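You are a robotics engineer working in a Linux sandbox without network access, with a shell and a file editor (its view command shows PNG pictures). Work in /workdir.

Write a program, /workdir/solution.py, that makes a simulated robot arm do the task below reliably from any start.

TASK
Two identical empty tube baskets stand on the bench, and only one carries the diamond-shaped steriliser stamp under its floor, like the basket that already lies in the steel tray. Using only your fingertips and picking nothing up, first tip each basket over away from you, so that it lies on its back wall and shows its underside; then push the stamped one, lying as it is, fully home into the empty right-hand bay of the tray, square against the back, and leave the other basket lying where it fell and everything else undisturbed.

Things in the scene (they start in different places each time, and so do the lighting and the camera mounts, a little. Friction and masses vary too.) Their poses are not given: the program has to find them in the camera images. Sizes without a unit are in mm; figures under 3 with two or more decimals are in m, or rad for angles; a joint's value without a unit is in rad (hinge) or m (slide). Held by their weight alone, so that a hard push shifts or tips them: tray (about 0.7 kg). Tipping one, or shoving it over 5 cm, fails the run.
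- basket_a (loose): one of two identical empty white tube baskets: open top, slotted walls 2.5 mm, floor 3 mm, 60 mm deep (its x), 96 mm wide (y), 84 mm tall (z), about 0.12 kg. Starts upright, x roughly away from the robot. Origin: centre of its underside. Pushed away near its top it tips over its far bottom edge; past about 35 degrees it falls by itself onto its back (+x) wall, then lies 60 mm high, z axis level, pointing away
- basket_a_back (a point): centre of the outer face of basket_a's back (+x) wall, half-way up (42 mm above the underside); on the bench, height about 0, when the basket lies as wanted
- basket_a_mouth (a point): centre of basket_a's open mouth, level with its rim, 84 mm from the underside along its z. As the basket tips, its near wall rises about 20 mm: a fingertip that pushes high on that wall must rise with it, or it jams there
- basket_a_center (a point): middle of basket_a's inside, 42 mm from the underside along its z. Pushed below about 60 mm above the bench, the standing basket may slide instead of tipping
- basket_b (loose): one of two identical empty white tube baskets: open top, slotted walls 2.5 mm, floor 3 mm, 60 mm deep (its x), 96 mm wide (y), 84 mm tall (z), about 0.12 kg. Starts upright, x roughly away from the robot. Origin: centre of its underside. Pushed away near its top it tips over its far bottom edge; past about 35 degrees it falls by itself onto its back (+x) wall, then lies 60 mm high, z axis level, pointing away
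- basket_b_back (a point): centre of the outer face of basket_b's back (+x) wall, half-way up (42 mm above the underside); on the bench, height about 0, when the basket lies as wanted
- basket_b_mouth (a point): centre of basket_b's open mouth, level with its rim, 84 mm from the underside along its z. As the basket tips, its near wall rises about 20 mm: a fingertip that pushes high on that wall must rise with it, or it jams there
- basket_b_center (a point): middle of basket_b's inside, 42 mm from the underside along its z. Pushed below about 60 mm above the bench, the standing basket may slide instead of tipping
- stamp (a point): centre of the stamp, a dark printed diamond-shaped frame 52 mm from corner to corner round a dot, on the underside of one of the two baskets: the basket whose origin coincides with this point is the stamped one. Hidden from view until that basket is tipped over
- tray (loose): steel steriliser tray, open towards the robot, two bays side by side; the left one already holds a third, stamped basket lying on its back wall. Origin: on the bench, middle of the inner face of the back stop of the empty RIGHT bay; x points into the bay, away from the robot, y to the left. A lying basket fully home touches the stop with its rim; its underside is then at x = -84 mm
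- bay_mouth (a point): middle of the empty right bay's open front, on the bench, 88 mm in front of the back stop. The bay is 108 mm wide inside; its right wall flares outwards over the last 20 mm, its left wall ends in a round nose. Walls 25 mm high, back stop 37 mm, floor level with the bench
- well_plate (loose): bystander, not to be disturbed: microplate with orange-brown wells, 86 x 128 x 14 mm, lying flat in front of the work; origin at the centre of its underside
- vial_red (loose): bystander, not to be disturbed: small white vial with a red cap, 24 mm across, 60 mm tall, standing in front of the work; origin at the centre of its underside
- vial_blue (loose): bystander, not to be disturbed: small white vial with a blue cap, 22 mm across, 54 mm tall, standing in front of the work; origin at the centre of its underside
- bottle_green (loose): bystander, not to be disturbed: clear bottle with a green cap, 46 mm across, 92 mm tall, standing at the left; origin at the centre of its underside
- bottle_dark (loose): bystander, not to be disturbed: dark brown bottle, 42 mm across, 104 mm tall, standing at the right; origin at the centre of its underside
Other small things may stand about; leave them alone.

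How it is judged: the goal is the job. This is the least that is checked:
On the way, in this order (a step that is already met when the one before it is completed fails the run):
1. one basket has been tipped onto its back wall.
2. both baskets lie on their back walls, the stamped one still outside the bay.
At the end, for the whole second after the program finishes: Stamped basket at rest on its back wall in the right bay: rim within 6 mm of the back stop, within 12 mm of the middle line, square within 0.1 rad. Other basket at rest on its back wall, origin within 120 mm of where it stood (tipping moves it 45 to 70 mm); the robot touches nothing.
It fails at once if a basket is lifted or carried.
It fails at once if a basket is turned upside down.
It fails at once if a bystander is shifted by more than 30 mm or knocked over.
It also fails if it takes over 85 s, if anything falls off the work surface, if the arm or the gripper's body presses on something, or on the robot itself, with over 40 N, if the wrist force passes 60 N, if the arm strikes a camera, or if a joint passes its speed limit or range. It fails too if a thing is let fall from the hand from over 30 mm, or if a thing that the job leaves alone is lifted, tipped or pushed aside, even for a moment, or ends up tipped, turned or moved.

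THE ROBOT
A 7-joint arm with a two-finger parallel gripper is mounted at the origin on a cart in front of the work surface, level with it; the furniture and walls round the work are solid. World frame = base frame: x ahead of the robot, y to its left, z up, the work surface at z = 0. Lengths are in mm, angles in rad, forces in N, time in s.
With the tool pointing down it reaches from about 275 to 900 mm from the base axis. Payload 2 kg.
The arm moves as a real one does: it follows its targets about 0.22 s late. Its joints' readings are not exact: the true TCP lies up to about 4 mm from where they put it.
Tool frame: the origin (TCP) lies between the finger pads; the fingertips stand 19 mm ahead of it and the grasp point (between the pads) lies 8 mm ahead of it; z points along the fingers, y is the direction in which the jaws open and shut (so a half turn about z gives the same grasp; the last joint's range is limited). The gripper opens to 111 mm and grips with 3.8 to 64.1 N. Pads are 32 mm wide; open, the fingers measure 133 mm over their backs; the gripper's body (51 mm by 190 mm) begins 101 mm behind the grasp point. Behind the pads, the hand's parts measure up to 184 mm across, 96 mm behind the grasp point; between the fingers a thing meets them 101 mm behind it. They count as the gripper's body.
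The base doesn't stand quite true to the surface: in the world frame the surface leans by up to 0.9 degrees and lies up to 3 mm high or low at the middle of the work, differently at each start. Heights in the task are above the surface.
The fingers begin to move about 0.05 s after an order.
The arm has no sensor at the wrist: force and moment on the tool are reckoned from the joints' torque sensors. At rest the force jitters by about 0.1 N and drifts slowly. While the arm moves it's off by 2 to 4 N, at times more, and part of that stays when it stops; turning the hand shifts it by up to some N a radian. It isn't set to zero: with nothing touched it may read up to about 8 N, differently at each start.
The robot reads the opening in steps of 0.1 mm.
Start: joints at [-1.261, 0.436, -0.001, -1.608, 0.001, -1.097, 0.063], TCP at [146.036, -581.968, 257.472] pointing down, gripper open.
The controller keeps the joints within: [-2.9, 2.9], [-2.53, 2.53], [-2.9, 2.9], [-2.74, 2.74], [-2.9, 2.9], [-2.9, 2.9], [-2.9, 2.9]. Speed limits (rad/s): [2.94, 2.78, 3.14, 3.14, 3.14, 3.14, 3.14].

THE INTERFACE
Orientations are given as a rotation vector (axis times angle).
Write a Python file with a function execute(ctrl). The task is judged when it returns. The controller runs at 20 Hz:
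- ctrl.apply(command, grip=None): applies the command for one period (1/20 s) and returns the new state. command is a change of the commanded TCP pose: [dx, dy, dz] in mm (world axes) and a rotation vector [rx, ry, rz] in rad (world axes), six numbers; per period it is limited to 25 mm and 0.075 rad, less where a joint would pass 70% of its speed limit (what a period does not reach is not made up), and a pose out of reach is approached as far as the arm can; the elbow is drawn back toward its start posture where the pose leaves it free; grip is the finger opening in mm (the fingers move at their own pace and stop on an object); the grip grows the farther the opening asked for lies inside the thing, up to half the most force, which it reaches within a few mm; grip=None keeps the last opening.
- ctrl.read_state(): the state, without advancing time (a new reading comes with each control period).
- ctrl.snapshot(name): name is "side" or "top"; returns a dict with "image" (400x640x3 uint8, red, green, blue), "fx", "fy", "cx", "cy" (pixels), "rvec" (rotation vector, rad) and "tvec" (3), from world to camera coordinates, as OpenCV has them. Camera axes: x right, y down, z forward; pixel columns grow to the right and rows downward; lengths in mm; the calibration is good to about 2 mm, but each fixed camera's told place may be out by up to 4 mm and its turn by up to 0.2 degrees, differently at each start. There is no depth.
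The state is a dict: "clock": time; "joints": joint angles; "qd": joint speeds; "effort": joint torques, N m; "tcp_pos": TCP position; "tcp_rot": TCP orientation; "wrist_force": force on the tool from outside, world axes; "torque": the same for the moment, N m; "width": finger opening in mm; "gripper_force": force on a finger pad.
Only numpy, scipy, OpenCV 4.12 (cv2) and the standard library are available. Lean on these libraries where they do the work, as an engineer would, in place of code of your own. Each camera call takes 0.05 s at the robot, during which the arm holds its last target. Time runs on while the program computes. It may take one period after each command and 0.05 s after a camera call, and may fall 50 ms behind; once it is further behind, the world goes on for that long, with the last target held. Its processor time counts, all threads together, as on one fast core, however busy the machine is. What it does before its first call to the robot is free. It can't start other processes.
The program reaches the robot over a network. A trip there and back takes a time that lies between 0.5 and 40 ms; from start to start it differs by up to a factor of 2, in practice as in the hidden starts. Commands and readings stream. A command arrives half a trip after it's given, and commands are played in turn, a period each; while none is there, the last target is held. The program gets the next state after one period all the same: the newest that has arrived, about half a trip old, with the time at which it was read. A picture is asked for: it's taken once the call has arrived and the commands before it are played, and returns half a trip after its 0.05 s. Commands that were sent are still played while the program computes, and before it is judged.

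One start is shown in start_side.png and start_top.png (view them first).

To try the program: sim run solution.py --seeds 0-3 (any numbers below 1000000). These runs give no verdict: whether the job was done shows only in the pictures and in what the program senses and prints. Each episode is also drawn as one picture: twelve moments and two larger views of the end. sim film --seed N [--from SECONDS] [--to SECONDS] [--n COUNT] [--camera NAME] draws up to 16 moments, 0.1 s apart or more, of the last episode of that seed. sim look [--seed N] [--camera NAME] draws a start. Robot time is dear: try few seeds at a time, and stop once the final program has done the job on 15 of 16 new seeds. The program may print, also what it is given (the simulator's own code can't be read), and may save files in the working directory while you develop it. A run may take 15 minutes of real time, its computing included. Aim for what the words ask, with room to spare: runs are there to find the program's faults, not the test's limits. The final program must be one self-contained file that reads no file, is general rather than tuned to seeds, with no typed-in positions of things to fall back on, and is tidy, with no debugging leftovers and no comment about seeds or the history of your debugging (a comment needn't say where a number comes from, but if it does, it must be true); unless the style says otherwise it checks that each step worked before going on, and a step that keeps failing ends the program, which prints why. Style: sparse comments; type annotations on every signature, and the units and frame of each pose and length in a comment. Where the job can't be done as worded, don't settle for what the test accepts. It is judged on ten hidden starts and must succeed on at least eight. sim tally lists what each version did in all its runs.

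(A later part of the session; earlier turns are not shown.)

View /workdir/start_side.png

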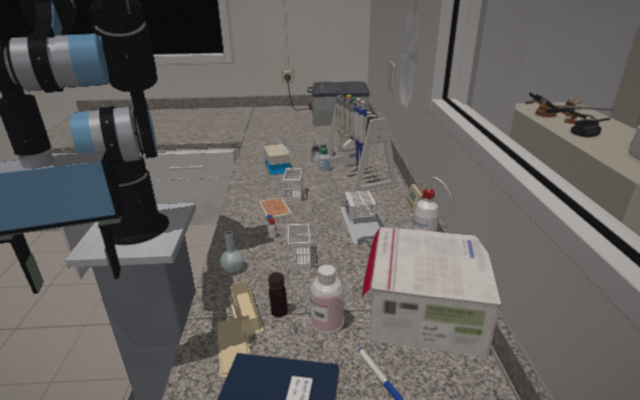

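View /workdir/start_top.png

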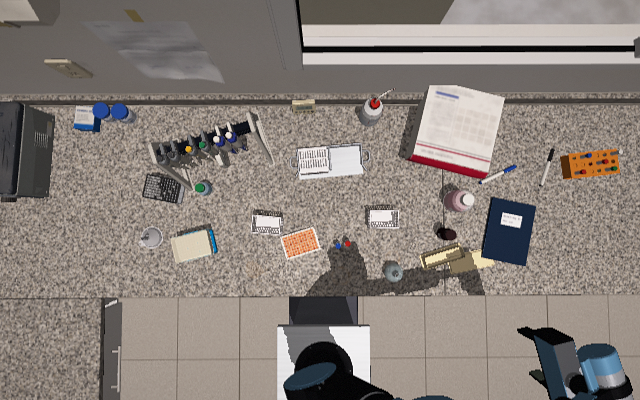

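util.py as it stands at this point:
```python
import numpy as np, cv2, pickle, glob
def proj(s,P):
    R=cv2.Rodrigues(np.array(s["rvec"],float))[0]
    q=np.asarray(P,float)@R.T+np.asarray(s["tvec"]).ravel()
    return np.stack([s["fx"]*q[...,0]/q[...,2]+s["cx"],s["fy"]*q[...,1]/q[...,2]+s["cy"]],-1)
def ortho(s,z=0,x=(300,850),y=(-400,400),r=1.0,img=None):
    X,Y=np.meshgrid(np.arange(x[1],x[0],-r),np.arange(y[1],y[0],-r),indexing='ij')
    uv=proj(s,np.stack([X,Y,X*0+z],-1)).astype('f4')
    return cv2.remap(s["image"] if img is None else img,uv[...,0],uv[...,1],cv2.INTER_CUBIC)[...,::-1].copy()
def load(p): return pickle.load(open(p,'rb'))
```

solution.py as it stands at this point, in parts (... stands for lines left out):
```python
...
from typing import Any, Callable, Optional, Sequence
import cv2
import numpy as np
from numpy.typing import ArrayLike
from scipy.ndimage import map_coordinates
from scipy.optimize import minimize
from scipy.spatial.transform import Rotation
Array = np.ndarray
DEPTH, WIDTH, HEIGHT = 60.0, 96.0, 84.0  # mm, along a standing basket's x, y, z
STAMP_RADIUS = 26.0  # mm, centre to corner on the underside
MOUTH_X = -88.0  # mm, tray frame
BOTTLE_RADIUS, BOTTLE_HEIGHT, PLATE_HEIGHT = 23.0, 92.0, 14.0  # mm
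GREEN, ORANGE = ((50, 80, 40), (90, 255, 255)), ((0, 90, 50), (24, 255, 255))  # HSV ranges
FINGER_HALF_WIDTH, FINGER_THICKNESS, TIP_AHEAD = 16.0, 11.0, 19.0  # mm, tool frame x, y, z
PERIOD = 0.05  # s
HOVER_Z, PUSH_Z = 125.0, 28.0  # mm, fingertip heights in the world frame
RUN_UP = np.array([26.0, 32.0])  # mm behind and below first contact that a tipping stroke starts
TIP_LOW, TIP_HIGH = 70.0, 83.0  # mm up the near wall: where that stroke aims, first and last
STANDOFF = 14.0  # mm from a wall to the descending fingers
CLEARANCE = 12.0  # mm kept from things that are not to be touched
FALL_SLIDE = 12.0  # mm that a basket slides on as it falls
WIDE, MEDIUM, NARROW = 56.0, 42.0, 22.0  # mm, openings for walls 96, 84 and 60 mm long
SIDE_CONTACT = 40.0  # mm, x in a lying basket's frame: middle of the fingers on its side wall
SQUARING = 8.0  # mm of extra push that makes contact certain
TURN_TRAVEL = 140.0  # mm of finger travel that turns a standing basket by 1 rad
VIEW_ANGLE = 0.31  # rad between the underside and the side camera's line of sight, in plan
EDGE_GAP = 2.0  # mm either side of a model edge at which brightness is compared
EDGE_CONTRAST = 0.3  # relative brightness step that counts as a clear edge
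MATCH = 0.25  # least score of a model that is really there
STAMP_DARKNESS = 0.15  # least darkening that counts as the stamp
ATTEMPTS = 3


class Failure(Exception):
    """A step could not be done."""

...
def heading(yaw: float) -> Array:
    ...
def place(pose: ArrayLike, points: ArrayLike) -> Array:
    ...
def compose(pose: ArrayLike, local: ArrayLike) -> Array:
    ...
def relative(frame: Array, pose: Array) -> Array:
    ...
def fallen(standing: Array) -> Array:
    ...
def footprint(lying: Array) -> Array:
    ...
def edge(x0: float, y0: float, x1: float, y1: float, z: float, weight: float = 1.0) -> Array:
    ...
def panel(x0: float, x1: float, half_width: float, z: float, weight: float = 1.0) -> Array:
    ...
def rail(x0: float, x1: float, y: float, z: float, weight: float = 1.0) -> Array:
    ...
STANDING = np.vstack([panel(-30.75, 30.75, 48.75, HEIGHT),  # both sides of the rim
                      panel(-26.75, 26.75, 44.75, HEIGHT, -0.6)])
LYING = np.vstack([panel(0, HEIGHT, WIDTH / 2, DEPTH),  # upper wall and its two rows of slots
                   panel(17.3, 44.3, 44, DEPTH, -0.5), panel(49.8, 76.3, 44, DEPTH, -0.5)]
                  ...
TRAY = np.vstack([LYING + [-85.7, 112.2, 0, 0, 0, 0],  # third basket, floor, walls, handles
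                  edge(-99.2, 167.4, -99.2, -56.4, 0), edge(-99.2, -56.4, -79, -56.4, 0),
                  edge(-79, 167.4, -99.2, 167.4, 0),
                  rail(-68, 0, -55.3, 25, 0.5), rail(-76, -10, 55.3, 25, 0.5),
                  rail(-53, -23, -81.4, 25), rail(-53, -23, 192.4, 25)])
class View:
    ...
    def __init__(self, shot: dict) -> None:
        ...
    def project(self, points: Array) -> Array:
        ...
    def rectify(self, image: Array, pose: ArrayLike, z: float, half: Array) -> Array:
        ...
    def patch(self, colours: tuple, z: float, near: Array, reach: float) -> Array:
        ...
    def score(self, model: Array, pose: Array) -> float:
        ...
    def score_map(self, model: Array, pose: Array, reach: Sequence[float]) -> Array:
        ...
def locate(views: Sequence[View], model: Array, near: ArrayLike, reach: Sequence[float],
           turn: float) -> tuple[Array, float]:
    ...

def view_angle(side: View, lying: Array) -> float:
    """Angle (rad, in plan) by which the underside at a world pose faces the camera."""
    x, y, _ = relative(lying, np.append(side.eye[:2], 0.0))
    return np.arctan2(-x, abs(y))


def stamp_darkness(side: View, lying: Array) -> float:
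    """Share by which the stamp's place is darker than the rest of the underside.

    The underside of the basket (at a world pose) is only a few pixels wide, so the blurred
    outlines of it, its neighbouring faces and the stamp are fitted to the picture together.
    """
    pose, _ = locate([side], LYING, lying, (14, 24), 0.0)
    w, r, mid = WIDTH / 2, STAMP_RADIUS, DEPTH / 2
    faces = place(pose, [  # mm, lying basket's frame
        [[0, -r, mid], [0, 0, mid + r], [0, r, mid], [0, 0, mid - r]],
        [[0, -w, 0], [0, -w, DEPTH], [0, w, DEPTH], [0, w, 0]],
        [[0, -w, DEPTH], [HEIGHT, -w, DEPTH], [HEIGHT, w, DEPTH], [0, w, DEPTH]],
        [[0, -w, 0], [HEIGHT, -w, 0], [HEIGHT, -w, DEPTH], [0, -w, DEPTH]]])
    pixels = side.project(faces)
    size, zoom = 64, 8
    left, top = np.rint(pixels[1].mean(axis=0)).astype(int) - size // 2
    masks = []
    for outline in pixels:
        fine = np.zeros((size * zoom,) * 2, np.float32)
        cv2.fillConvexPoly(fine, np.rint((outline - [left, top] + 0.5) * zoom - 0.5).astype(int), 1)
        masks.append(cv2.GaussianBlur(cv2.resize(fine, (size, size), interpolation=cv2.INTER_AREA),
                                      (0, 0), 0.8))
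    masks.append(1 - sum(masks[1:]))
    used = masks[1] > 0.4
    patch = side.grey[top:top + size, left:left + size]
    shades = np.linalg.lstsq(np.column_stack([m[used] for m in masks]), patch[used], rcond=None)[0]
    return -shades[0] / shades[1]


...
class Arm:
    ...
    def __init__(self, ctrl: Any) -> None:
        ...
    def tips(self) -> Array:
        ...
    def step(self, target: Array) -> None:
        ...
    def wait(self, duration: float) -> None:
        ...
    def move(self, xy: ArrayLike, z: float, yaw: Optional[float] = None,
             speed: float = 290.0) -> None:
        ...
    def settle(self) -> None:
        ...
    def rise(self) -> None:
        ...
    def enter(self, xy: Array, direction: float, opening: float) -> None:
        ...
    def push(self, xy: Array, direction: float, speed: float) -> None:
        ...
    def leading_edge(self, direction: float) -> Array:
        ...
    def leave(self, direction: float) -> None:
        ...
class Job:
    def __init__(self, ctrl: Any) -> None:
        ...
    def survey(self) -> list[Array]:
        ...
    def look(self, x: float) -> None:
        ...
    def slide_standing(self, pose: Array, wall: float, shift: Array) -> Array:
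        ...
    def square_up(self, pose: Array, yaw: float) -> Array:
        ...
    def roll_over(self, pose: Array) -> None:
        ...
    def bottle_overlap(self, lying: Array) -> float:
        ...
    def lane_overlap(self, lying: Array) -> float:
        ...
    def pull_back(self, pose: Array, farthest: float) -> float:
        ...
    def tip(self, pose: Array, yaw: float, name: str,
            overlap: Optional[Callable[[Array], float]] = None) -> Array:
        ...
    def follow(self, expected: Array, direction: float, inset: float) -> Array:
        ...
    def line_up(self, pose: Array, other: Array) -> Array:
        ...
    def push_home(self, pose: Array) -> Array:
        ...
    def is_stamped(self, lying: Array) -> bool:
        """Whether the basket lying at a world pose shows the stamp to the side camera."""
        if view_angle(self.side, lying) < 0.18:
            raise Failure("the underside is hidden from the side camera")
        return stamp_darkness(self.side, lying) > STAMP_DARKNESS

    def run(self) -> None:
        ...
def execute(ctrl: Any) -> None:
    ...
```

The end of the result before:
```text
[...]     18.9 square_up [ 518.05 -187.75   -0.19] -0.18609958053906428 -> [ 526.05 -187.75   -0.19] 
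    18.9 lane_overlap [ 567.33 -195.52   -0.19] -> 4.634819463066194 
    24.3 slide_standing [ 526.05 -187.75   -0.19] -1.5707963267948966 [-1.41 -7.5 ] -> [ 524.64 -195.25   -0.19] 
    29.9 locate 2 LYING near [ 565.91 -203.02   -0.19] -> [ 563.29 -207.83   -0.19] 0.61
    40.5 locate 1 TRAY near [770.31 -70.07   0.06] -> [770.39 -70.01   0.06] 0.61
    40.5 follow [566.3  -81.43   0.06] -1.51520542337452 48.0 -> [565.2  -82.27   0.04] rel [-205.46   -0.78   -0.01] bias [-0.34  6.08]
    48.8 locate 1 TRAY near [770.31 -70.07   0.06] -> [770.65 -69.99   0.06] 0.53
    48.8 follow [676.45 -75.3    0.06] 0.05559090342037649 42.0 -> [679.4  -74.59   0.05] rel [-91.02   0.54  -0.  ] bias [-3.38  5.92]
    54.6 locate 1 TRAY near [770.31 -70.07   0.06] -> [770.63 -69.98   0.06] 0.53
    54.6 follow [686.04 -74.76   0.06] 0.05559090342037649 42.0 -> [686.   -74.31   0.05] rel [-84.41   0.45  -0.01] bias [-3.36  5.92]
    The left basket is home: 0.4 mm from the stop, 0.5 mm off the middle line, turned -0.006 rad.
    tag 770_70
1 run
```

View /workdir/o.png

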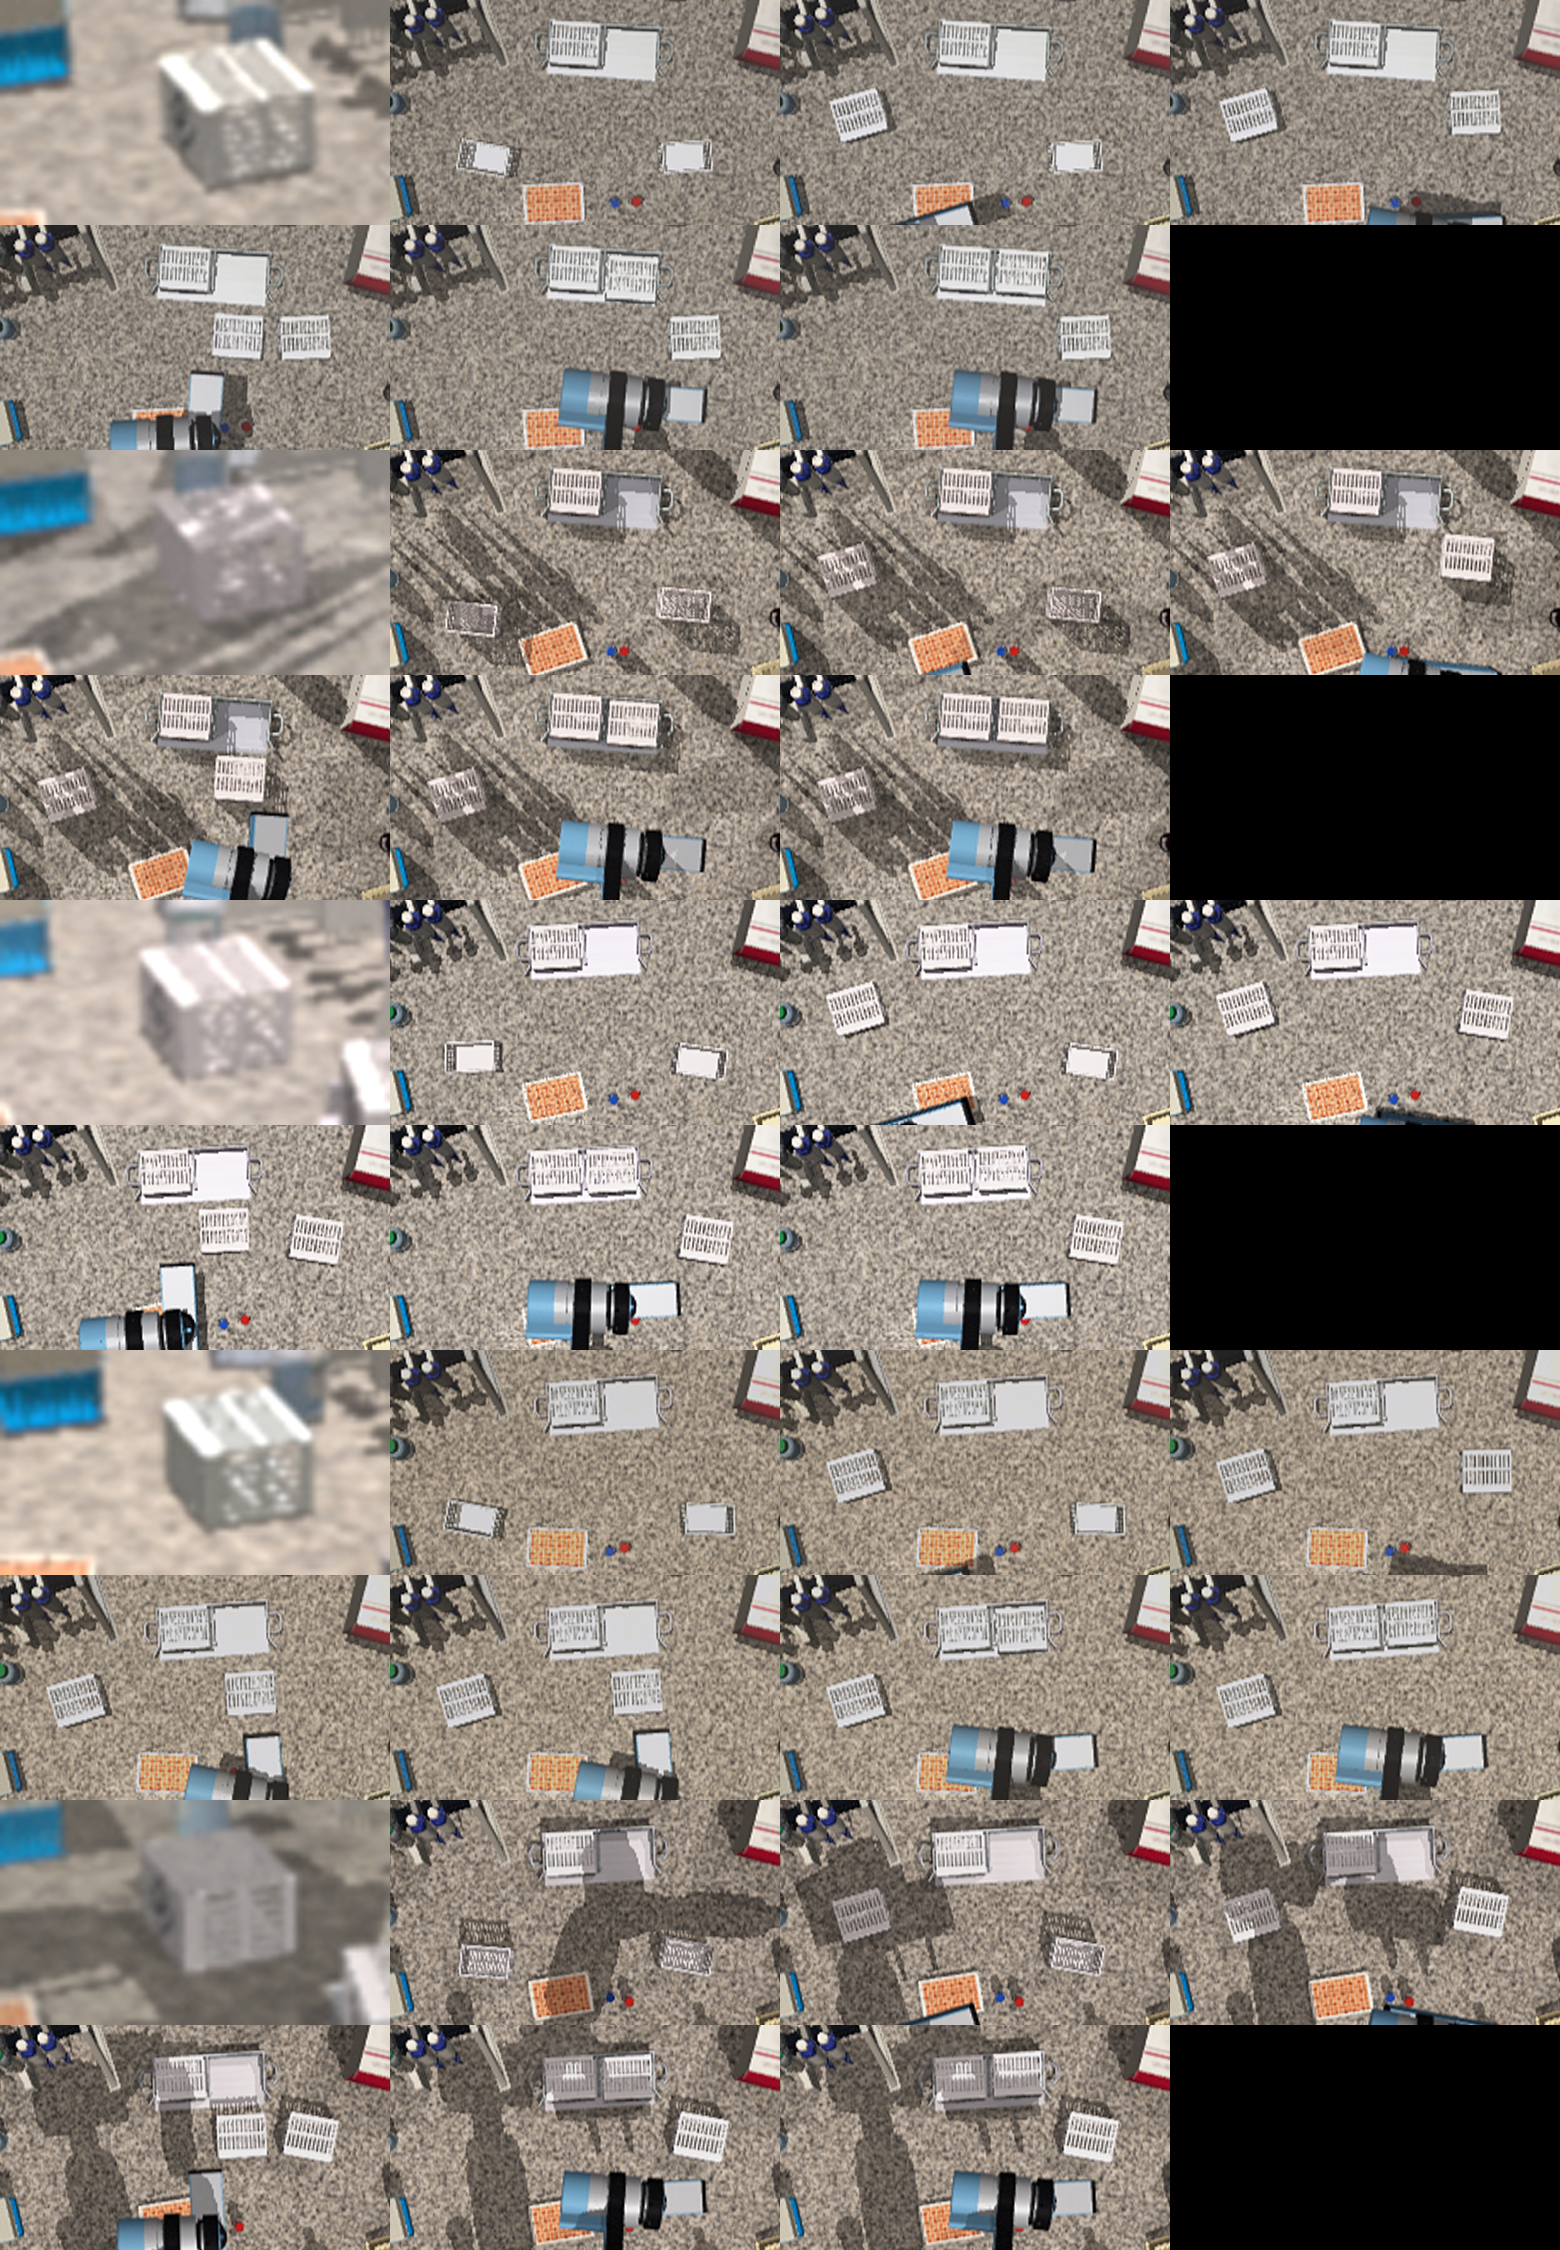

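```bash
cd /workdir; cat > t9.py <<'E'
from solution import *; from util import *
import solution
np.set_printoptions(precision=2,suppress=True,linewidth=200)
real=solution.locate
for f in sorted(glob.glob('d/r_*')):
    _,sh,calls=load(f)
    st=[r for t,n,r in calls if n=='stamp_darkness']
    if not st: continue
    loc=[r for t,n,r in calls if n=='locate']; l=loc[3][0]
    S=View([s for t,n,s in sh if n=='side'][1]); p,sc=real([S],LYING,l,(14,28),0.)
    v=[]
    for d in([0,0,0],[2,0,0],[-2,0,0],[0,5,0],[0,-5,0],[0,0,.03],[0,0,-.03]):
        solution.locate=lambda *a:(p+d,1); v.append(stamp_darkness(S,l))
    solution.locate=real
    tops=[View(s) for t,n,s in sh if n=='top']
    mv=[]
    for col,z,near,r in((GREEN,92,[600,400],70),(((112,150,50),(125,255,255)),54,[435,-45],40),(((0,170,50),(8,255,255)),60,[435,-80],35),(ORANGE,14,[435,70],100)):
        a=tops[0].patch(col,z,np.array(near),r); d=[]
        for T in tops[1:]:
            b=T.patch(col,z,np.array(near),r)
            if len(a) and abs(len(b)/len(a)-1)<(.04 if z==14 else .25): d.append(np.linalg.norm(b.mean(0)-a.mean(0)))
        mv.append('%.1f(%d)'%(d[-1],len(d)) if d else '-')
    left=st[0]>.12
    oth=[r for t,n,r in calls if n=='locate' and 0][:0]
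    lying=[c for c in calls if c[1]=='locate'][6][2][0] if left else l; stood=loc[2][0] if left else loc[1][0]
    e,_=real([tops[-1]],LYING,lying,(10,10),.05)
    print(f[4:10],'side %.2f'%sc,(p-l),np.array(v),'moved',mv,'other moved %.1f'%np.linalg.norm((e-lying)[:2]),'from stood %.0f'%np.hypot(np.linalg.norm((e-stood)[:2]),30))
E
python3 t9.py
```

```bash
cd /workdir; sed -i 's/STAMP_DARKNESS = 0.15/STAMP_DARKNESS = 0.12/; s/(14, 24), 0.0/(14, 28), 0.0/' solution.py; cat solution.py; awk 'length>100' solution.py
```

```text
758_86 side 0.22 [ 2.    9.24 -0.01] [0.33 0.37 0.2  0.33 0.32 0.31 0.35] moved ['0.3(5)', '-', '0.1(3)', '0.1(1)'] other moved 0.2 from stood 60
767_24 side 0.30 [  5.66 -11.12  -0.01] [-0.03  0.02 -0.   -0.01 -0.04 -0.   -0.03] moved ['0.1(5)', '-', '0.0(2)', '0.1(2)'] other moved 0.1 from stood 68
768_41 side 0.37 [ 4.5   8.92 -0.01] [0.3  0.28 0.33 0.31 0.3  0.34 0.29] moved ['0.5(5)', '-', '0.9(4)', '0.1(1)'] other moved 0.1 from stood 54
770_70 side 0.12 [-5.    6.21  0.02] [0.26 0.27 0.25 0.26 0.23 0.26 0.23] moved ['0.2(5)', '-', '0.0(3)', '0.5(1)'] other moved 0.0 from stood 58
772_32 side 0.35 [-3.62  8.38 -0.01] [0.31 0.3  0.27 0.33 0.29 0.31 0.29] moved ['0.1(5)', '-', '0.2(3)', '0.0(1)'] other moved 0.2 from stood 57
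773_77 side 0.42 [ 4.8  -3.57 -0.  ] [-0.02  0.03  0.09  0.01 -0.04  0.07 -0.04] moved ['0.1(6)', '0.2(2)', '0.3(2)', '0.0(2)'] other moved 0.1 from stood 54
774_84 side 0.42 [ 6.67 -7.83  0.01] [0.28 0.28 0.27 0.29 0.25 0.3  0.27] moved ['0.2(5)', '0.3(2)', '0.0(1)', '0.2(1)'] other moved 0.0 from stood 58
775_59 side 0.24 [ 7.24 -8.76  0.01] [0.35 0.33 0.28 0.36 0.32 0.32 0.35] moved ['0.5(5)', '-', '0.3(3)', '0.1(2)'] other moved 0.0 from stood 52
778_86 side 0.20 [ 1.97 12.85 -0.03] [-0.02 -0.01 -0.02 -0.01 -0.   -0.01 -0.01] moved ['0.2(5)', '-', '0.3(2)', '0.2(2)'] other moved 0.1 from stood 64
780_95 side 0.35 [ 0.18 -5.24  0.  ] [0.28 0.31 0.18 0.27 0.27 0.27 0.28] moved ['0.2(5)', '-', '0.8(5)', '0.0(1)'] other moved 0.6 from stood 51
782_32 side 0.36 [ 4.61 19.24 -0.01] [0.3  0.33 0.29 0.31 0.27 0.33 0.34] moved ['0.4(5)', '-', '0.5(5)', '0.3(2)'] other moved 0.0 from stood 56
782_39 side 0.33 [-8.92  1.57 -0.01] [0.22 0.21 0.21 0.23 0.21 0.23 0.22] moved ['0.6(5)', '-', '0.0(3)', '0.1(1)'] other moved 0.0 from stood 58
785_67 side 0.41 [-6.47 -7.64  0.01] [0.36 0.33 0.3  0.35 0.34 0.35 0.33] moved ['0.3(5)', '-', '0.2(3)', '0.1(1)'] other moved 0.3 from stood 60
```

```text
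"""Tip two baskets onto their backs and push the stamped one into the tray's right bay.

Lengths are in mm, angles in rad, times in s. A planar pose is (x, y, yaw), in the world frame
unless stated. The frames all have z up from the bench:
  standing basket: origin under its centre, x towards its back wall;
  lying basket:    origin under the centre of its underside, x towards its mouth;
  tray:            origin at the right bay's back stop, x into the bay.

Both cameras would see the underside of a basket that fell straight ahead edge-on, so the left
basket is turned a little before it is tipped, to show its underside to the side camera.
"""
from typing import Any, Callable, Optional, Sequence

import cv2
import numpy as np
from numpy.typing import ArrayLike
from scipy.ndimage import map_coordinates
from scipy.optimize import minimize
from scipy.spatial.transform import Rotation

Array = np.ndarray

DEPTH, WIDTH, HEIGHT = 60.0, 96.0, 84.0  # mm, along a standing basket's x, y, z
STAMP_RADIUS = 26.0  # mm, centre to corner on the underside
MOUTH_X = -88.0  # mm, tray frame
BOTTLE_RADIUS, BOTTLE_HEIGHT, PLATE_HEIGHT = 23.0, 92.0, 14.0  # mm
GREEN, ORANGE = ((50, 80, 40), (90, 255, 255)), ((0, 90, 50), (24, 255, 255))  # HSV ranges
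FINGER_HALF_WIDTH, FINGER_THICKNESS, TIP_AHEAD = 16.0, 11.0, 19.0  # mm, tool frame x, y, z

PERIOD = 0.05  # s
HOVER_Z, PUSH_Z = 125.0, 28.0  # mm, fingertip heights in the world frame
RUN_UP = np.array([26.0, 32.0])  # mm behind and below first contact that a tipping stroke starts
TIP_LOW, TIP_HIGH = 70.0, 83.0  # mm up the near wall: where that stroke aims, first and last
STANDOFF = 14.0  # mm from a wall to the descending fingers
CLEARANCE = 12.0  # mm kept from things that are not to be touched
FALL_SLIDE = 12.0  # mm that a basket slides on as it falls
WIDE, MEDIUM, NARROW = 56.0, 42.0, 22.0  # mm, openings for walls 96, 84 and 60 mm long
SIDE_CONTACT = 40.0  # mm, x in a lying basket's frame: middle of the fingers on its side wall
SQUARING = 8.0  # mm of extra push that makes contact certain
TURN_TRAVEL = 140.0  # mm of finger travel that turns a standing basket by 1 rad
VIEW_ANGLE = 0.31  # rad between the underside and the side camera's line of sight, in plan
EDGE_GAP = 2.0  # mm either side of a model edge at which brightness is compared
EDGE_CONTRAST = 0.3  # relative brightness step that counts as a clear edge
MATCH = 0.25  # least score of a model that is really there
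STAMP_DARKNESS = 0.12  # least darkening that counts as the stamp
ATTEMPTS = 3


class Failure(Exception):
    """A step could not be done."""


# ---------------------------------------------------------------- geometry

def heading(yaw: float) -> Array:
    return np.array([np.cos(yaw), np.sin(yaw)])


def place(pose: ArrayLike, points: ArrayLike) -> Array:
    """Points (mm, 2D or 3D) in the frame of pose -> the frame in which pose is given."""
    x, y, yaw = pose
    out = np.array(points, float)
    out[..., :2] = out[..., :2] @ [heading(yaw), heading(yaw + np.pi / 2)] + [x, y]
    return out


def compose(pose: ArrayLike, local: ArrayLike) -> Array:
    """A pose in the frame of pose -> the frame in which pose is given."""
    return np.append(place(pose, local[:2]), pose[2] + local[2])


def relative(frame: Array, pose: Array) -> Array:
    """A world pose -> the same pose in frame (a world pose)."""
    return compose([0.0, 0.0, -frame[2]], [*(pose[:2] - frame[:2]), pose[2]])


def fallen(standing: Array) -> Array:
    """World pose of a standing basket -> its world pose once it lies on its back."""
    return compose(standing, [DEPTH / 2 + FALL_SLIDE, 0.0, 0.0])


def footprint(lying: Array) -> Array:
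    """Corners (mm) of a lying basket, in the frame in which its pose is given."""
    return place(lying, [[x, y] for x in (0.0, HEIGHT) for y in (-WIDTH / 2, WIDTH / 2)])


# ---------------------------------------------------------------- vision
# A model has rows (x, y, z, nx, ny, weight): a point (mm, object frame) on a level edge and
# the direction in which the picture gets brighter there (darker, if the weight is negative).

def edge(x0: float, y0: float, x1: float, y1: float, z: float, weight: float = 1.0) -> Array:
    """An edge (mm, object frame) that is brighter on its left."""
    length = np.hypot(x1 - x0, y1 - y0)
    count = int(length / 2)
    points = np.linspace([x0, y0, z], [x1, y1, z], 2 * count + 1)[1::2]
    normal = [(y0 - y1) / length, (x1 - x0) / length, weight]
    return np.hstack([points, np.tile(normal, (count, 1))])


def panel(x0: float, x1: float, half_width: float, z: float, weight: float = 1.0) -> Array:
    """A bright rectangle (mm, object frame) centred on the x axis."""
    corners = [(x0, -half_width), (x1, -half_width), (x1, half_width), (x0, half_width)]
    return np.vstack([edge(*corners[i - 1], *corners[i], z, weight) for i in range(4)])


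def rail(x0: float, x1: float, y: float, z: float, weight: float = 1.0) -> Array:
    """A thin bright line (mm, object frame) along x."""
    return np.vstack([edge(x0, y - EDGE_GAP, x1, y - EDGE_GAP, z, weight),
                      edge(x1, y + EDGE_GAP, x0, y + EDGE_GAP, z, weight)])


STANDING = np.vstack([panel(-30.75, 30.75, 48.75, HEIGHT),  # both sides of the rim
                      panel(-26.75, 26.75, 44.75, HEIGHT, -0.6)])
LYING = np.vstack([panel(0, HEIGHT, WIDTH / 2, DEPTH),  # upper wall and its two rows of slots
                   panel(17.3, 44.3, 44, DEPTH, -0.5), panel(49.8, 76.3, 44, DEPTH, -0.5)]
                  + [edge(x0, y, x1, y, DEPTH, -2 * np.sign(y))  # ends of its solid bands
                     for x0, x1 in ((0, 17), (44, 50), (76, 84)) for y in (-WIDTH / 2, WIDTH / 2)])
TRAY = np.vstack([LYING + [-85.7, 112.2, 0, 0, 0, 0],  # third basket, floor, walls, handles
                  edge(-99.2, 167.4, -99.2, -56.4, 0), edge(-99.2, -56.4, -79, -56.4, 0),
                  edge(-79, 167.4, -99.2, 167.4, 0),
                  rail(-68, 0, -55.3, 25, 0.5), rail(-76, -10, 55.3, 25, 0.5),
                  rail(-53, -23, -81.4, 25), rail(-53, -23, 192.4, 25)])


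class View:
    """A calibrated picture."""

    def __init__(self, shot: dict) -> None:
        turn = cv2.Rodrigues(np.asarray(shot["rvec"], float))[0]
        lens = np.array([[shot["fx"], 0, shot["cx"]], [0, shot["fy"], shot["cy"]], [0, 0, 1]])
        self.camera = lens @ np.column_stack([turn, np.ravel(shot["tvec"])])
        self.eye = -turn.T @ np.ravel(shot["tvec"])  # mm, world frame
        self.image = shot["image"]
        self.grey = self.image.astype(np.float32).mean(axis=2)
        self.contrast = self.grey / (cv2.GaussianBlur(self.grey, (0, 0), 4) + 5)

    def project(self, points: Array) -> Array:
        """World points (mm) -> pixel columns and rows."""
        rays = points @ self.camera[:, :3].T + self.camera[:, 3]
        return rays[..., :2] / rays[..., 2:]

    def rectify(self, image: Array, pose: ArrayLike, z: float, half: Array) -> Array:
        """The plane at a world height z (mm), as cells of EDGE_GAP: half of them (x, y) either
        side of a world pose, columns along its x and rows along its y."""
        plane = np.zeros((4, 3))
        plane[:2, :2] = EDGE_GAP * np.column_stack([heading(pose[2]), heading(pose[2] + np.pi / 2)])
        plane[:, 2] = [*place(pose, -half * EDGE_GAP), z, 1]
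        return cv2.warpPerspective(image, self.camera @ plane, (2 * half + 1).tolist(),
                                   flags=cv2.INTER_LINEAR | cv2.WARP_INVERSE_MAP)

    def patch(self, colours: tuple, z: float, near: Array, reach: float) -> Array:
        """World xy (mm) of the largest patch in an HSV range, taken to be at height z (mm),
        within reach (mm) of a world xy. Empty if there is none."""
        half = np.full(2, int(reach / EDGE_GAP))
        flat = cv2.cvtColor(self.rectify(self.image, [*near, 0.0], z, half), cv2.COLOR_RGB2HSV)
        mask = cv2.morphologyEx(cv2.inRange(flat, *colours), cv2.MORPH_OPEN, np.ones((2, 2)))
        count, labels, stats, _ = cv2.connectedComponentsWithStats(
            cv2.morphologyEx(mask, cv2.MORPH_CLOSE, np.ones((5, 5))))
        if count < 2:
            return np.empty((0, 2))
        cells = np.argwhere(labels == 1 + stats[1:, cv2.CC_STAT_AREA].argmax())[:, ::-1]
        return near + (cells - half) * EDGE_GAP

    def score(self, model: Array, pose: Array) -> float:
        """Agreement, from -1 to 1, with the model at a world pose."""
        across = model[:, 3:] * [EDGE_GAP, EDGE_GAP, 0]
        pixels = self.project(place(pose, [model[:, :3] + across, model[:, :3] - across]))
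        bright, dark = map_coordinates(self.contrast, [pixels[..., 1], pixels[..., 0]], order=1)
        return np.tanh((bright - dark) / EDGE_CONTRAST) @ model[:, 5] / abs(model[:, 5]).sum()

    def score_map(self, model: Array, pose: Array, reach: Sequence[float]) -> Array:
        """Scores on a grid of EDGE_GAP within reach (mm, x and y) of a world pose, in its frame."""
        border = int(abs(model[:, :2]).max() / EDGE_GAP) + 2
        half = (np.array(reach) / EDGE_GAP).astype(int) + border
        total = 0.0
        for z in np.unique(model[:, 2]):
            flat = self.rectify(self.contrast, pose, z, half)
            rows = model[model[:, 2] == z]
            cells = np.rint(rows[:, :2] / EDGE_GAP).astype(int) + border
            for axis in (0, 1):
                kernel = np.zeros((2 * border + 1,) * 2, np.float32)
                np.add.at(kernel, (cells[:, 1], cells[:, 0]), rows[:, 3 + axis] * rows[:, 5])
                steps = np.tanh(cv2.Sobel(flat, -1, 1 - axis, axis, ksize=1) / EDGE_CONTRAST)
                total = total + cv2.matchTemplate(steps, kernel, cv2.TM_CCORR)
        return total / abs(model[:, 5]).sum()


def locate(views: Sequence[View], model: Array, near: ArrayLike, reach: Sequence[float],
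           turn: float) -> tuple[Array, float]:
    """Best world pose, and its score, within reach (mm, x and y) and turn (rad) of near.

    The first view fixes the pose; any others only vote, with slack for their calibration.
    """
    found = []
    for yaw in near[2] + np.arange(-turn, turn + 1e-6, 0.05):
        centre = np.array([near[0], near[1], yaw])
        scores = views[0].score_map(model, centre, reach)
        for view in views[1:]:
            scores += cv2.dilate(view.score_map(model, centre, reach), np.ones((25, 15)))
        _, peak, _, cell = cv2.minMaxLoc(scores)
        shift = (np.array(cell) - np.array(scores.shape[::-1]) // 2) * EDGE_GAP
        found.append((peak / len(views), compose(centre, [*shift, 0.0])))
    peak, coarse = max(found, key=lambda item: item[0])
    unit = np.array([1.0, 1.0, 0.02])
    fit = minimize(lambda step: -views[0].score(model, coarse + step * unit), np.zeros(3),
                   method="Nelder-Mead",
                   options={"initial_simplex": np.eye(4, 3), "xatol": 0.05, "fatol": 1e-4})
    return coarse + fit.x * unit, peak


def view_angle(side: View, lying: Array) -> float:
    """Angle (rad, in plan) by which the underside at a world pose faces the camera."""
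    x, y, _ = relative(lying, np.append(side.eye[:2], 0.0))
    return np.arctan2(-x, abs(y))


def stamp_darkness(side: View, lying: Array) -> float:
    """Share by which the stamp's place is darker than the rest of the underside.

    The underside of the basket (at a world pose) is only a few pixels wide, so the blurred
    outlines of it, its neighbouring faces and the stamp are fitted to the picture together.
    """
    pose, _ = locate([side], LYING, lying, (14, 28), 0.0)
    w, r, mid = WIDTH / 2, STAMP_RADIUS, DEPTH / 2
    faces = place(pose, [  # mm, lying basket's frame
        [[0, -r, mid], [0, 0, mid + r], [0, r, mid], [0, 0, mid - r]],
        [[0, -w, 0], [0, -w, DEPTH], [0, w, DEPTH], [0, w, 0]],
        [[0, -w, DEPTH], [HEIGHT, -w, DEPTH], [HEIGHT, w, DEPTH], [0, w, DEPTH]],
        [[0, -w, 0], [HEIGHT, -w, 0], [HEIGHT, -w, DEPTH], [0, -w, DEPTH]]])
    pixels = side.project(faces)
    size, zoom = 64, 8
    left, top = np.rint(pixels[1].mean(axis=0)).astype(int) - size // 2
    masks = []
    for outline in pixels:
        fine = np.zeros((size * zoom,) * 2, np.float32)
        cv2.fillConvexPoly(fine, np.rint((outline - [left, top] + 0.5) * zoom - 0.5).astype(int), 1)
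        masks.append(cv2.GaussianBlur(cv2.resize(fine, (size, size), interpolation=cv2.INTER_AREA),
                                      (0, 0), 0.8))
    masks.append(1 - sum(masks[1:]))
    used = masks[1] > 0.4
    patch = side.grey[top:top + size, left:left + size]
    shades = np.linalg.lstsq(np.column_stack([m[used] for m in masks]), patch[used], rcond=None)[0]
    return -shades[0] / shades[1]


# ---------------------------------------------------------------- motion

class Arm:
    """Moves the downward-pointing hand. Its pose is that of the point midway between the tips."""

    def __init__(self, ctrl: Any) -> None:
        self.ctrl = ctrl
        self.state = ctrl.read_state()
        self.opening: Optional[float] = None  # mm
        self.turn = Rotation.from_rotvec(self.state["tcp_rot"])  # commanded, world frame
        axis = self.turn.apply([1, 0, 0])
        self.target = np.append(self.tips(), np.arctan2(axis[1], axis[0]))  # world x, y, z, yaw

    def tips(self) -> Array:
        """Measured position (mm, world frame)."""
        return np.asarray(self.state["tcp_pos"]) - [0, 0, TIP_AHEAD]

    def step(self, target: Array) -> None:
        """Command a world x, y, z (mm) and yaw for one period."""
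        turn = Rotation.from_euler("xz", [np.pi, target[3]])
        change = np.append((target - self.target)[:3], (turn * self.turn.inv()).as_rotvec())
        self.state = self.ctrl.apply(change, self.opening)
        self.target, self.turn = target, turn

    def wait(self, duration: float) -> None:
        for _ in range(round(duration / PERIOD)):
            self.step(self.target)

    def move(self, xy: ArrayLike, z: float, yaw: Optional[float] = None,
             speed: float = 290.0) -> None:
        """Go straight to a world pose (mm, rad) at a mean speed (mm/s)."""
        start = self.target
        change = np.array([*xy, z, start[3] if yaw is None else yaw]) - start
        swing = np.arctan2(xy[1], xy[0]) - np.arctan2(start[1], start[0])
        duration = max(np.linalg.norm(change[:3]) / speed, abs(change[3]) / 0.9,
                       abs(change[3] - swing) / 1.2, 0.25)
        for phase in np.linspace(0, np.pi, int(np.ceil(duration / PERIOD)) + 1)[1:]:
            self.step(start + change * (1 - np.cos(phase)) / 2)

    def settle(self) -> None:
        for _ in range(30):
            self.step(self.target)
            if np.linalg.norm(self.tips() - self.target[:3]) < 5:
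                return
        raise Failure(f"the arm did not reach {self.target[:3].round()}")

    def rise(self) -> None:
        self.move(self.target[:2], max(HOVER_Z, self.target[2]), speed=200)
        self.wait(0.1)

    def enter(self, xy: Array, direction: float, opening: float) -> None:
        """Lower the fingers (opening mm apart) with their leading edges at a world xy (mm),
        abreast for a push in a world direction (rad)."""
        self.opening = opening
        yaws = [yaw for yaw in direction + np.pi * np.arange(-2, 3) if abs(yaw) < 1.9]
        yaw = min(yaws, key=lambda option: abs(option - self.target[3]))
        centre = xy - FINGER_HALF_WIDTH * heading(direction)
        self.move(centre, HOVER_Z, yaw)
        self.settle()
        self.move(centre, PUSH_Z, speed=150)
        self.settle()

    def push(self, xy: Array, direction: float, speed: float) -> None:
        """Slide the leading edges to a world xy (mm) at a mean speed (mm/s)."""
        self.move(xy - FINGER_HALF_WIDTH * heading(direction), self.target[2], speed=speed)
        self.wait(0.3)
        self.settle()

    def leading_edge(self, direction: float) -> Array:
        """Measured position (mm, world frame) of the fingers' leading edges."""
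        return self.tips()[:2] + FINGER_HALF_WIDTH * heading(direction)

    def leave(self, direction: float) -> None:
        self.move(self.target[:2] - 8 * heading(direction), self.target[2])
        self.wait(0.1)
        self.rise()


# ---------------------------------------------------------------- the job

class Job:
    def __init__(self, ctrl: Any) -> None:
        self.ctrl = ctrl
        self.arm = Arm(ctrl)
        self.top, self.side = (View(ctrl.snapshot(name)) for name in ("top", "side"))
        self.tray = np.zeros(3)  # world pose
        self.plate = self.cap = np.empty((0, 2))  # mm, world xy: wells, green bottle's cap
        self.bias = np.zeros(2)  # mm, world frame: the arm's reading of a point less the camera's

    def survey(self) -> list[Array]:
        """Search the bench; return the world poses of the left and the right standing basket."""
        self.tray, score = locate([self.top], TRAY, [700, 0, 0], (180, 250), 0.25)
        if score < MATCH:
            raise Failure("cannot find the tray")
        baskets = []
        for sign, name in ((1, "left"), (-1, "right")):
            pose, score = locate([self.top, self.side], STANDING,
                                 [self.tray[0] - 260, sign * 200, 0], (110, 170), 0.35)
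            if score < MATCH:
                raise Failure(f"cannot find the {name} basket")
            baskets.append(pose)
        left = baskets[0][:2]
        self.plate = self.top.patch(ORANGE, PLATE_HEIGHT, left - [60, 120], 130)
        self.cap = self.top.patch(GREEN, BOTTLE_HEIGHT, left + [70, 170], 110)
        return baskets

    def look(self, x: float) -> None:
        """Take pictures with the raised hand clear of everything beyond a world x (mm)."""
        arm = self.arm
        arm.move([min(x - 135, 480), np.clip(arm.target[1], -100, 100)], HOVER_Z + 20)
        arm.wait(0.2)
        self.top, self.side = (View(self.ctrl.snapshot(name)) for name in ("top", "side"))

    def slide_standing(self, pose: Array, wall: float, shift: Array) -> Array:
        """Move a standing basket (world pose) by shift (mm, world frame), pushing in the
        direction wall (rad, its frame). Returns its new world pose."""
        direction = pose[2] + wall
        sideways = abs(np.sin(wall)) > 0.5
        contact = pose[:2] - (WIDTH if sideways else DEPTH) / 2 * heading(direction)
        self.arm.enter(contact - STANDOFF * heading(direction), direction,
                       NARROW if sideways else WIDE)
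        self.arm.push(contact + shift, direction, 50)
        self.arm.leave(direction)
        return pose + [*shift, 0.0]

    def square_up(self, pose: Array, yaw: float) -> Array:
        """Push low on the near wall of a standing basket (world pose) until it has a world yaw
        and rests against both fingers. Returns its new world pose; the fingers stay there."""
        turn = yaw - pose[2]
        lead = -np.sign(turn) * (WIDE / 2 + FINGER_THICKNESS)  # mm, its y, of first contact
        start = place([*place(pose, [-DEPTH / 2, lead]), yaw], [0, -lead])
        end = start + [TURN_TRAVEL * abs(turn) + SQUARING, 0]
        self.arm.enter(start - [STANDOFF, 0], yaw, WIDE)
        self.arm.push(end, yaw, 45)
        return compose([*end, yaw], [DEPTH / 2, 0, 0])

    def roll_over(self, pose: Array) -> None:
        """From behind a standing basket (world pose), sweep its near wall up and over.

        On a slippery bench a slow push only slides the basket, so the stroke is brisk, and it
        climbs the wall a little so that the fingers' friction lifts it.
        """
        arm = self.arm
        tilt = np.append(np.linspace(0, 0.9, 6), [1.0, 1.1])
        height = np.interp(tilt, [0, tilt[-1]], [TIP_LOW, TIP_HIGH])
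        arc = np.column_stack([  # mm, x and z in the basket's frame, about its far bottom edge
            DEPTH / 2 - DEPTH * np.cos(tilt) + height * np.sin(tilt) - FINGER_HALF_WIDTH,
            DEPTH * np.sin(tilt) + height * np.cos(tilt)])
        x, z = arc[0] - RUN_UP
        arm.move(place(pose, [x, 0]), z, speed=90)
        arm.wait(0.3)
        for x, z in [arc[0] - RUN_UP / 2, *arc]:
            arm.step(np.array([*place(pose, [x, 0]), z, arm.target[3]]))
        arm.wait(0.6)
        arm.rise()

    def bottle_overlap(self, lying: Array) -> float:
        """How far (mm) to the right a lying basket (world pose) would have to be for the
        fingers to fit between it and the green bottle."""
        if len(self.cap) == 0:
            return 0.0
        contact = place(lying, [SIDE_CONTACT + MEDIUM / 2 + FINGER_THICKNESS, WIDTH / 2])
        needed = contact[1] + STANDOFF + 2 * FINGER_HALF_WIDTH + CLEARANCE
        return needed - (self.cap[:, 1].mean() - BOTTLE_RADIUS)

    def lane_overlap(self, lying: Array) -> float:
        """How far (mm) to the right a lying basket (world pose) would have to be for the other
        one to pass it into the bay."""
        return footprint(relative(self.tray, lying))[:, 1].max() + WIDTH / 2 + 2 * CLEARANCE

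    def pull_back(self, pose: Array, farthest: float) -> float:
        """How far (mm) to draw a standing basket (world pose) towards the robot, to stand within
        a world x of farthest (mm) and fall short of the tray, as far as the plate allows."""
        past_mouth = footprint(relative(self.tray, fallen(pose)))[:, 0].max() - MOUTH_X
        corner = place(pose, [-DEPTH / 2, -np.sign(pose[1]) * WIDTH / 2])
        behind = self.plate[abs(self.plate[:, 1] - pose[1]) < WIDTH / 2 + 2 * CLEARANCE]
        room = corner[0] - behind[:, 0].max(initial=-np.inf) - 1.5 * CLEARANCE
        return min(max(past_mouth + CLEARANCE, pose[0] - farthest), room)

    def tip(self, pose: Array, yaw: float, name: str,
            overlap: Optional[Callable[[Array], float]] = None) -> Array:
        """Tip a standing basket (world pose) towards a world yaw; return its lying world pose.

        It is first nudged to the right by what overlap (mm) says of the place it would fall.
        """
        farthest = pose[0] + SQUARING + 2
        for _ in range(ATTEMPTS):
            pose = squared = self.square_up(pose, yaw)
            aside = overlap(fallen(pose)) if overlap else 0.0
            if aside > 3 or self.pull_back(pose, farthest) > 4:
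                self.arm.leave(yaw)
            if aside > 3:
                pose = self.slide_standing(pose, -np.pi / 2, (aside + 3) * heading(yaw - np.pi / 2))
            back = self.pull_back(pose, farthest)
            if back > 4:
                pose = self.slide_standing(pose, np.pi, np.array([-back, 0.0]))
            if pose is not squared:
                self.arm.enter(place(pose, [-DEPTH / 2 - RUN_UP[0], 0]), yaw, WIDE)
            self.roll_over(pose)
            self.look(pose[0])
            lying, lying_score = locate([self.top, self.side], LYING, fallen(pose), (50, 40), 0.25)
            pose, score = locate([self.top, self.side], STANDING, pose + [40, 0, 0],
                                 (70, 40), 0.25)
            if lying_score > max(score, MATCH):
                return lying
            if score < MATCH:
                raise Failure(f"lost sight of the {name} basket while tipping it")
        raise Failure(f"the {name} basket will not tip over")

    def follow(self, expected: Array, direction: float, inset: float) -> Array:
        """Withdraw after a push and return the lying basket's world pose (near expected).

        The fingers pushed in a world direction (rad) on a wall inset mm behind the basket's
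        centre; where they stopped tells the bias in that direction.
        """
        contact = self.arm.leading_edge(direction)
        self.arm.leave(direction)
        self.look(expected[0])
        tray, tray_score = locate([self.top], TRAY, self.tray, (12, 12), 0.05)
        if self.top.score(TRAY, self.tray) < 0.7 * tray_score:  # it has been shifted
            self.tray = tray
        in_bay = relative(self.tray, expected)[0] + HEIGHT > MOUTH_X
        pose, score = locate([self.top], LYING, expected, (30, 4 if in_bay else 30), 0.25)
        if min(score, tray_score) < MATCH:
            raise Failure("lost sight of the stamped basket or the tray")
        along = heading(direction)
        error = (contact - self.bias - place(pose, [HEIGHT / 2, 0])) @ along + inset
        self.bias += np.clip(error, -12, 12) * along
        return pose

    def line_up(self, pose: Array, other: Array) -> Array:
        """Push the lying basket sideways to the bay's middle line, short of the other one
        (both world poses); return its new world pose."""
        for attempt in range(ATTEMPTS + 1):
            local = relative(self.tray, pose)
            offset = place(local, [HEIGHT / 2, 0])[1]  # mm, tray frame
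            side = np.sign(offset)
            lead = np.sign(side * local[2]) * (MEDIUM / 2 + FINGER_THICKNESS)
            x, y = place(local, [SIDE_CONTACT + lead, side * WIDTH / 2]) - [lead, 0]  # tray frame
            gaps = side * (footprint(relative(self.tray, other))[:, 1] - y)
            blocked = gaps.max() > 0 and gaps.min() < STANDOFF + 2 * FINGER_HALF_WIDTH + CLEARANCE
            # The run-up to the bay takes out what is left.
            if abs(offset) < (9 if blocked else 4) and abs(local[2]) < 0.07:
                return pose
            if blocked or attempt == ATTEMPTS:
                break
            # End no nearer the robot and its bystanders, but with the rim short of the tray.
            level = (pose[0] + 8 - self.tray[0]) / np.cos(self.tray[2])
            end_x = min(level, MOUTH_X - CLEARANCE - HEIGHT)  # mm, tray frame: the underside
            short = 4.5 if attempt == 0 else 0.0  # mm, as the bias is not known yet
            direction = self.tray[2] - side * np.pi / 2
            self.arm.enter(place(self.tray, [x, y + side * STANDOFF]) + self.bias,
                           direction, MEDIUM)
            self.arm.push(place(self.tray, [end_x + SIDE_CONTACT, side * (WIDTH / 2 + short)])
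                          + self.bias, direction, 60)
            pose = self.follow(compose(self.tray, [end_x, 0, 0]), direction, WIDTH / 2)
        raise Failure("cannot line the stamped basket up with the bay")

    def push_home(self, pose: Array) -> Array:
        """Push the lined-up basket (world pose) to the back stop; return its world pose.

        It stops short once to be measured, so that the last push doesn't shove the tray.
        """
        arm, direction = self.arm, self.tray[2]
        for attempt in range(ATTEMPTS):
            x, y, _ = relative(self.tray, pose)
            gap = 10.0 if attempt == 0 else 0.4  # mm from the stop
            end = compose(self.tray, [-HEIGHT - gap, 0, 0])
            goal = end[:2] + self.bias
            if attempt == 0:
                arm.enter(place(self.tray, [x - STANDOFF, y]) + self.bias, direction, WIDE)
                centred_x = max(x, MOUTH_X - HEIGHT) + 10  # mm, tray frame
                arm.push(place(self.tray, [centred_x, 0]) + self.bias, direction, 40)
                arm.push(goal, direction, 40)
            else:
                arm.enter(place(self.tray, [x - STANDOFF, 0]) + self.bias, direction, WIDE)
                arm.push(goal, direction, 20)
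                lag = (goal - arm.leading_edge(direction)) @ heading(direction)
                arm.push(goal + np.clip(lag, 0, 3) * heading(direction), direction, 10)
            pose = self.follow(end, direction, HEIGHT / 2)
            x, y, yaw = relative(self.tray, pose)
            if attempt > 0 and x + HEIGHT > -2.5 and abs(y) < 8 and abs(yaw) < 0.05:
                return pose
        raise Failure(f"the basket will not go home: it lies at {x:.0f}, {y:.0f} mm in the bay")

    def is_stamped(self, lying: Array) -> bool:
        """Whether the basket lying at a world pose shows the stamp to the side camera."""
        if view_angle(self.side, lying) < 0.18:
            raise Failure("the underside is hidden from the side camera")
        return stamp_darkness(self.side, lying) > STAMP_DARKNESS

    def run(self) -> None:
        left, right = self.survey()
        facing = left[2] + VIEW_ANGLE - view_angle(self.side, fallen(left))
        left = self.tip(left, max(facing, left[2]), "left", self.bottle_overlap)
        left_stamped = self.is_stamped(left)
        if left_stamped:
            right = self.tip(right, min(right[2], 0.05), "right", self.lane_overlap)
            pose = self.line_up(left, right)
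        else:
            yaw = np.clip(right[2], self.tray[2] - 0.06, self.tray[2] + 0.06)
            pose = self.line_up(self.tip(right, yaw, "right"), left)
        pose = self.push_home(pose)
        x, y, yaw = relative(self.tray, pose)
        gap = max(0.0, -x - HEIGHT)  # mm
        print(f"The {'left' if left_stamped else 'right'} basket is home: {gap:.1f} mm from the "
              f"stop, {y:.1f} mm off the middle line, turned {yaw:.3f} rad.")


def execute(ctrl: Any) -> None:
    try:
        Job(ctrl).run()
    except Failure as failure:
        print(f"Stopped: {failure}.")
```

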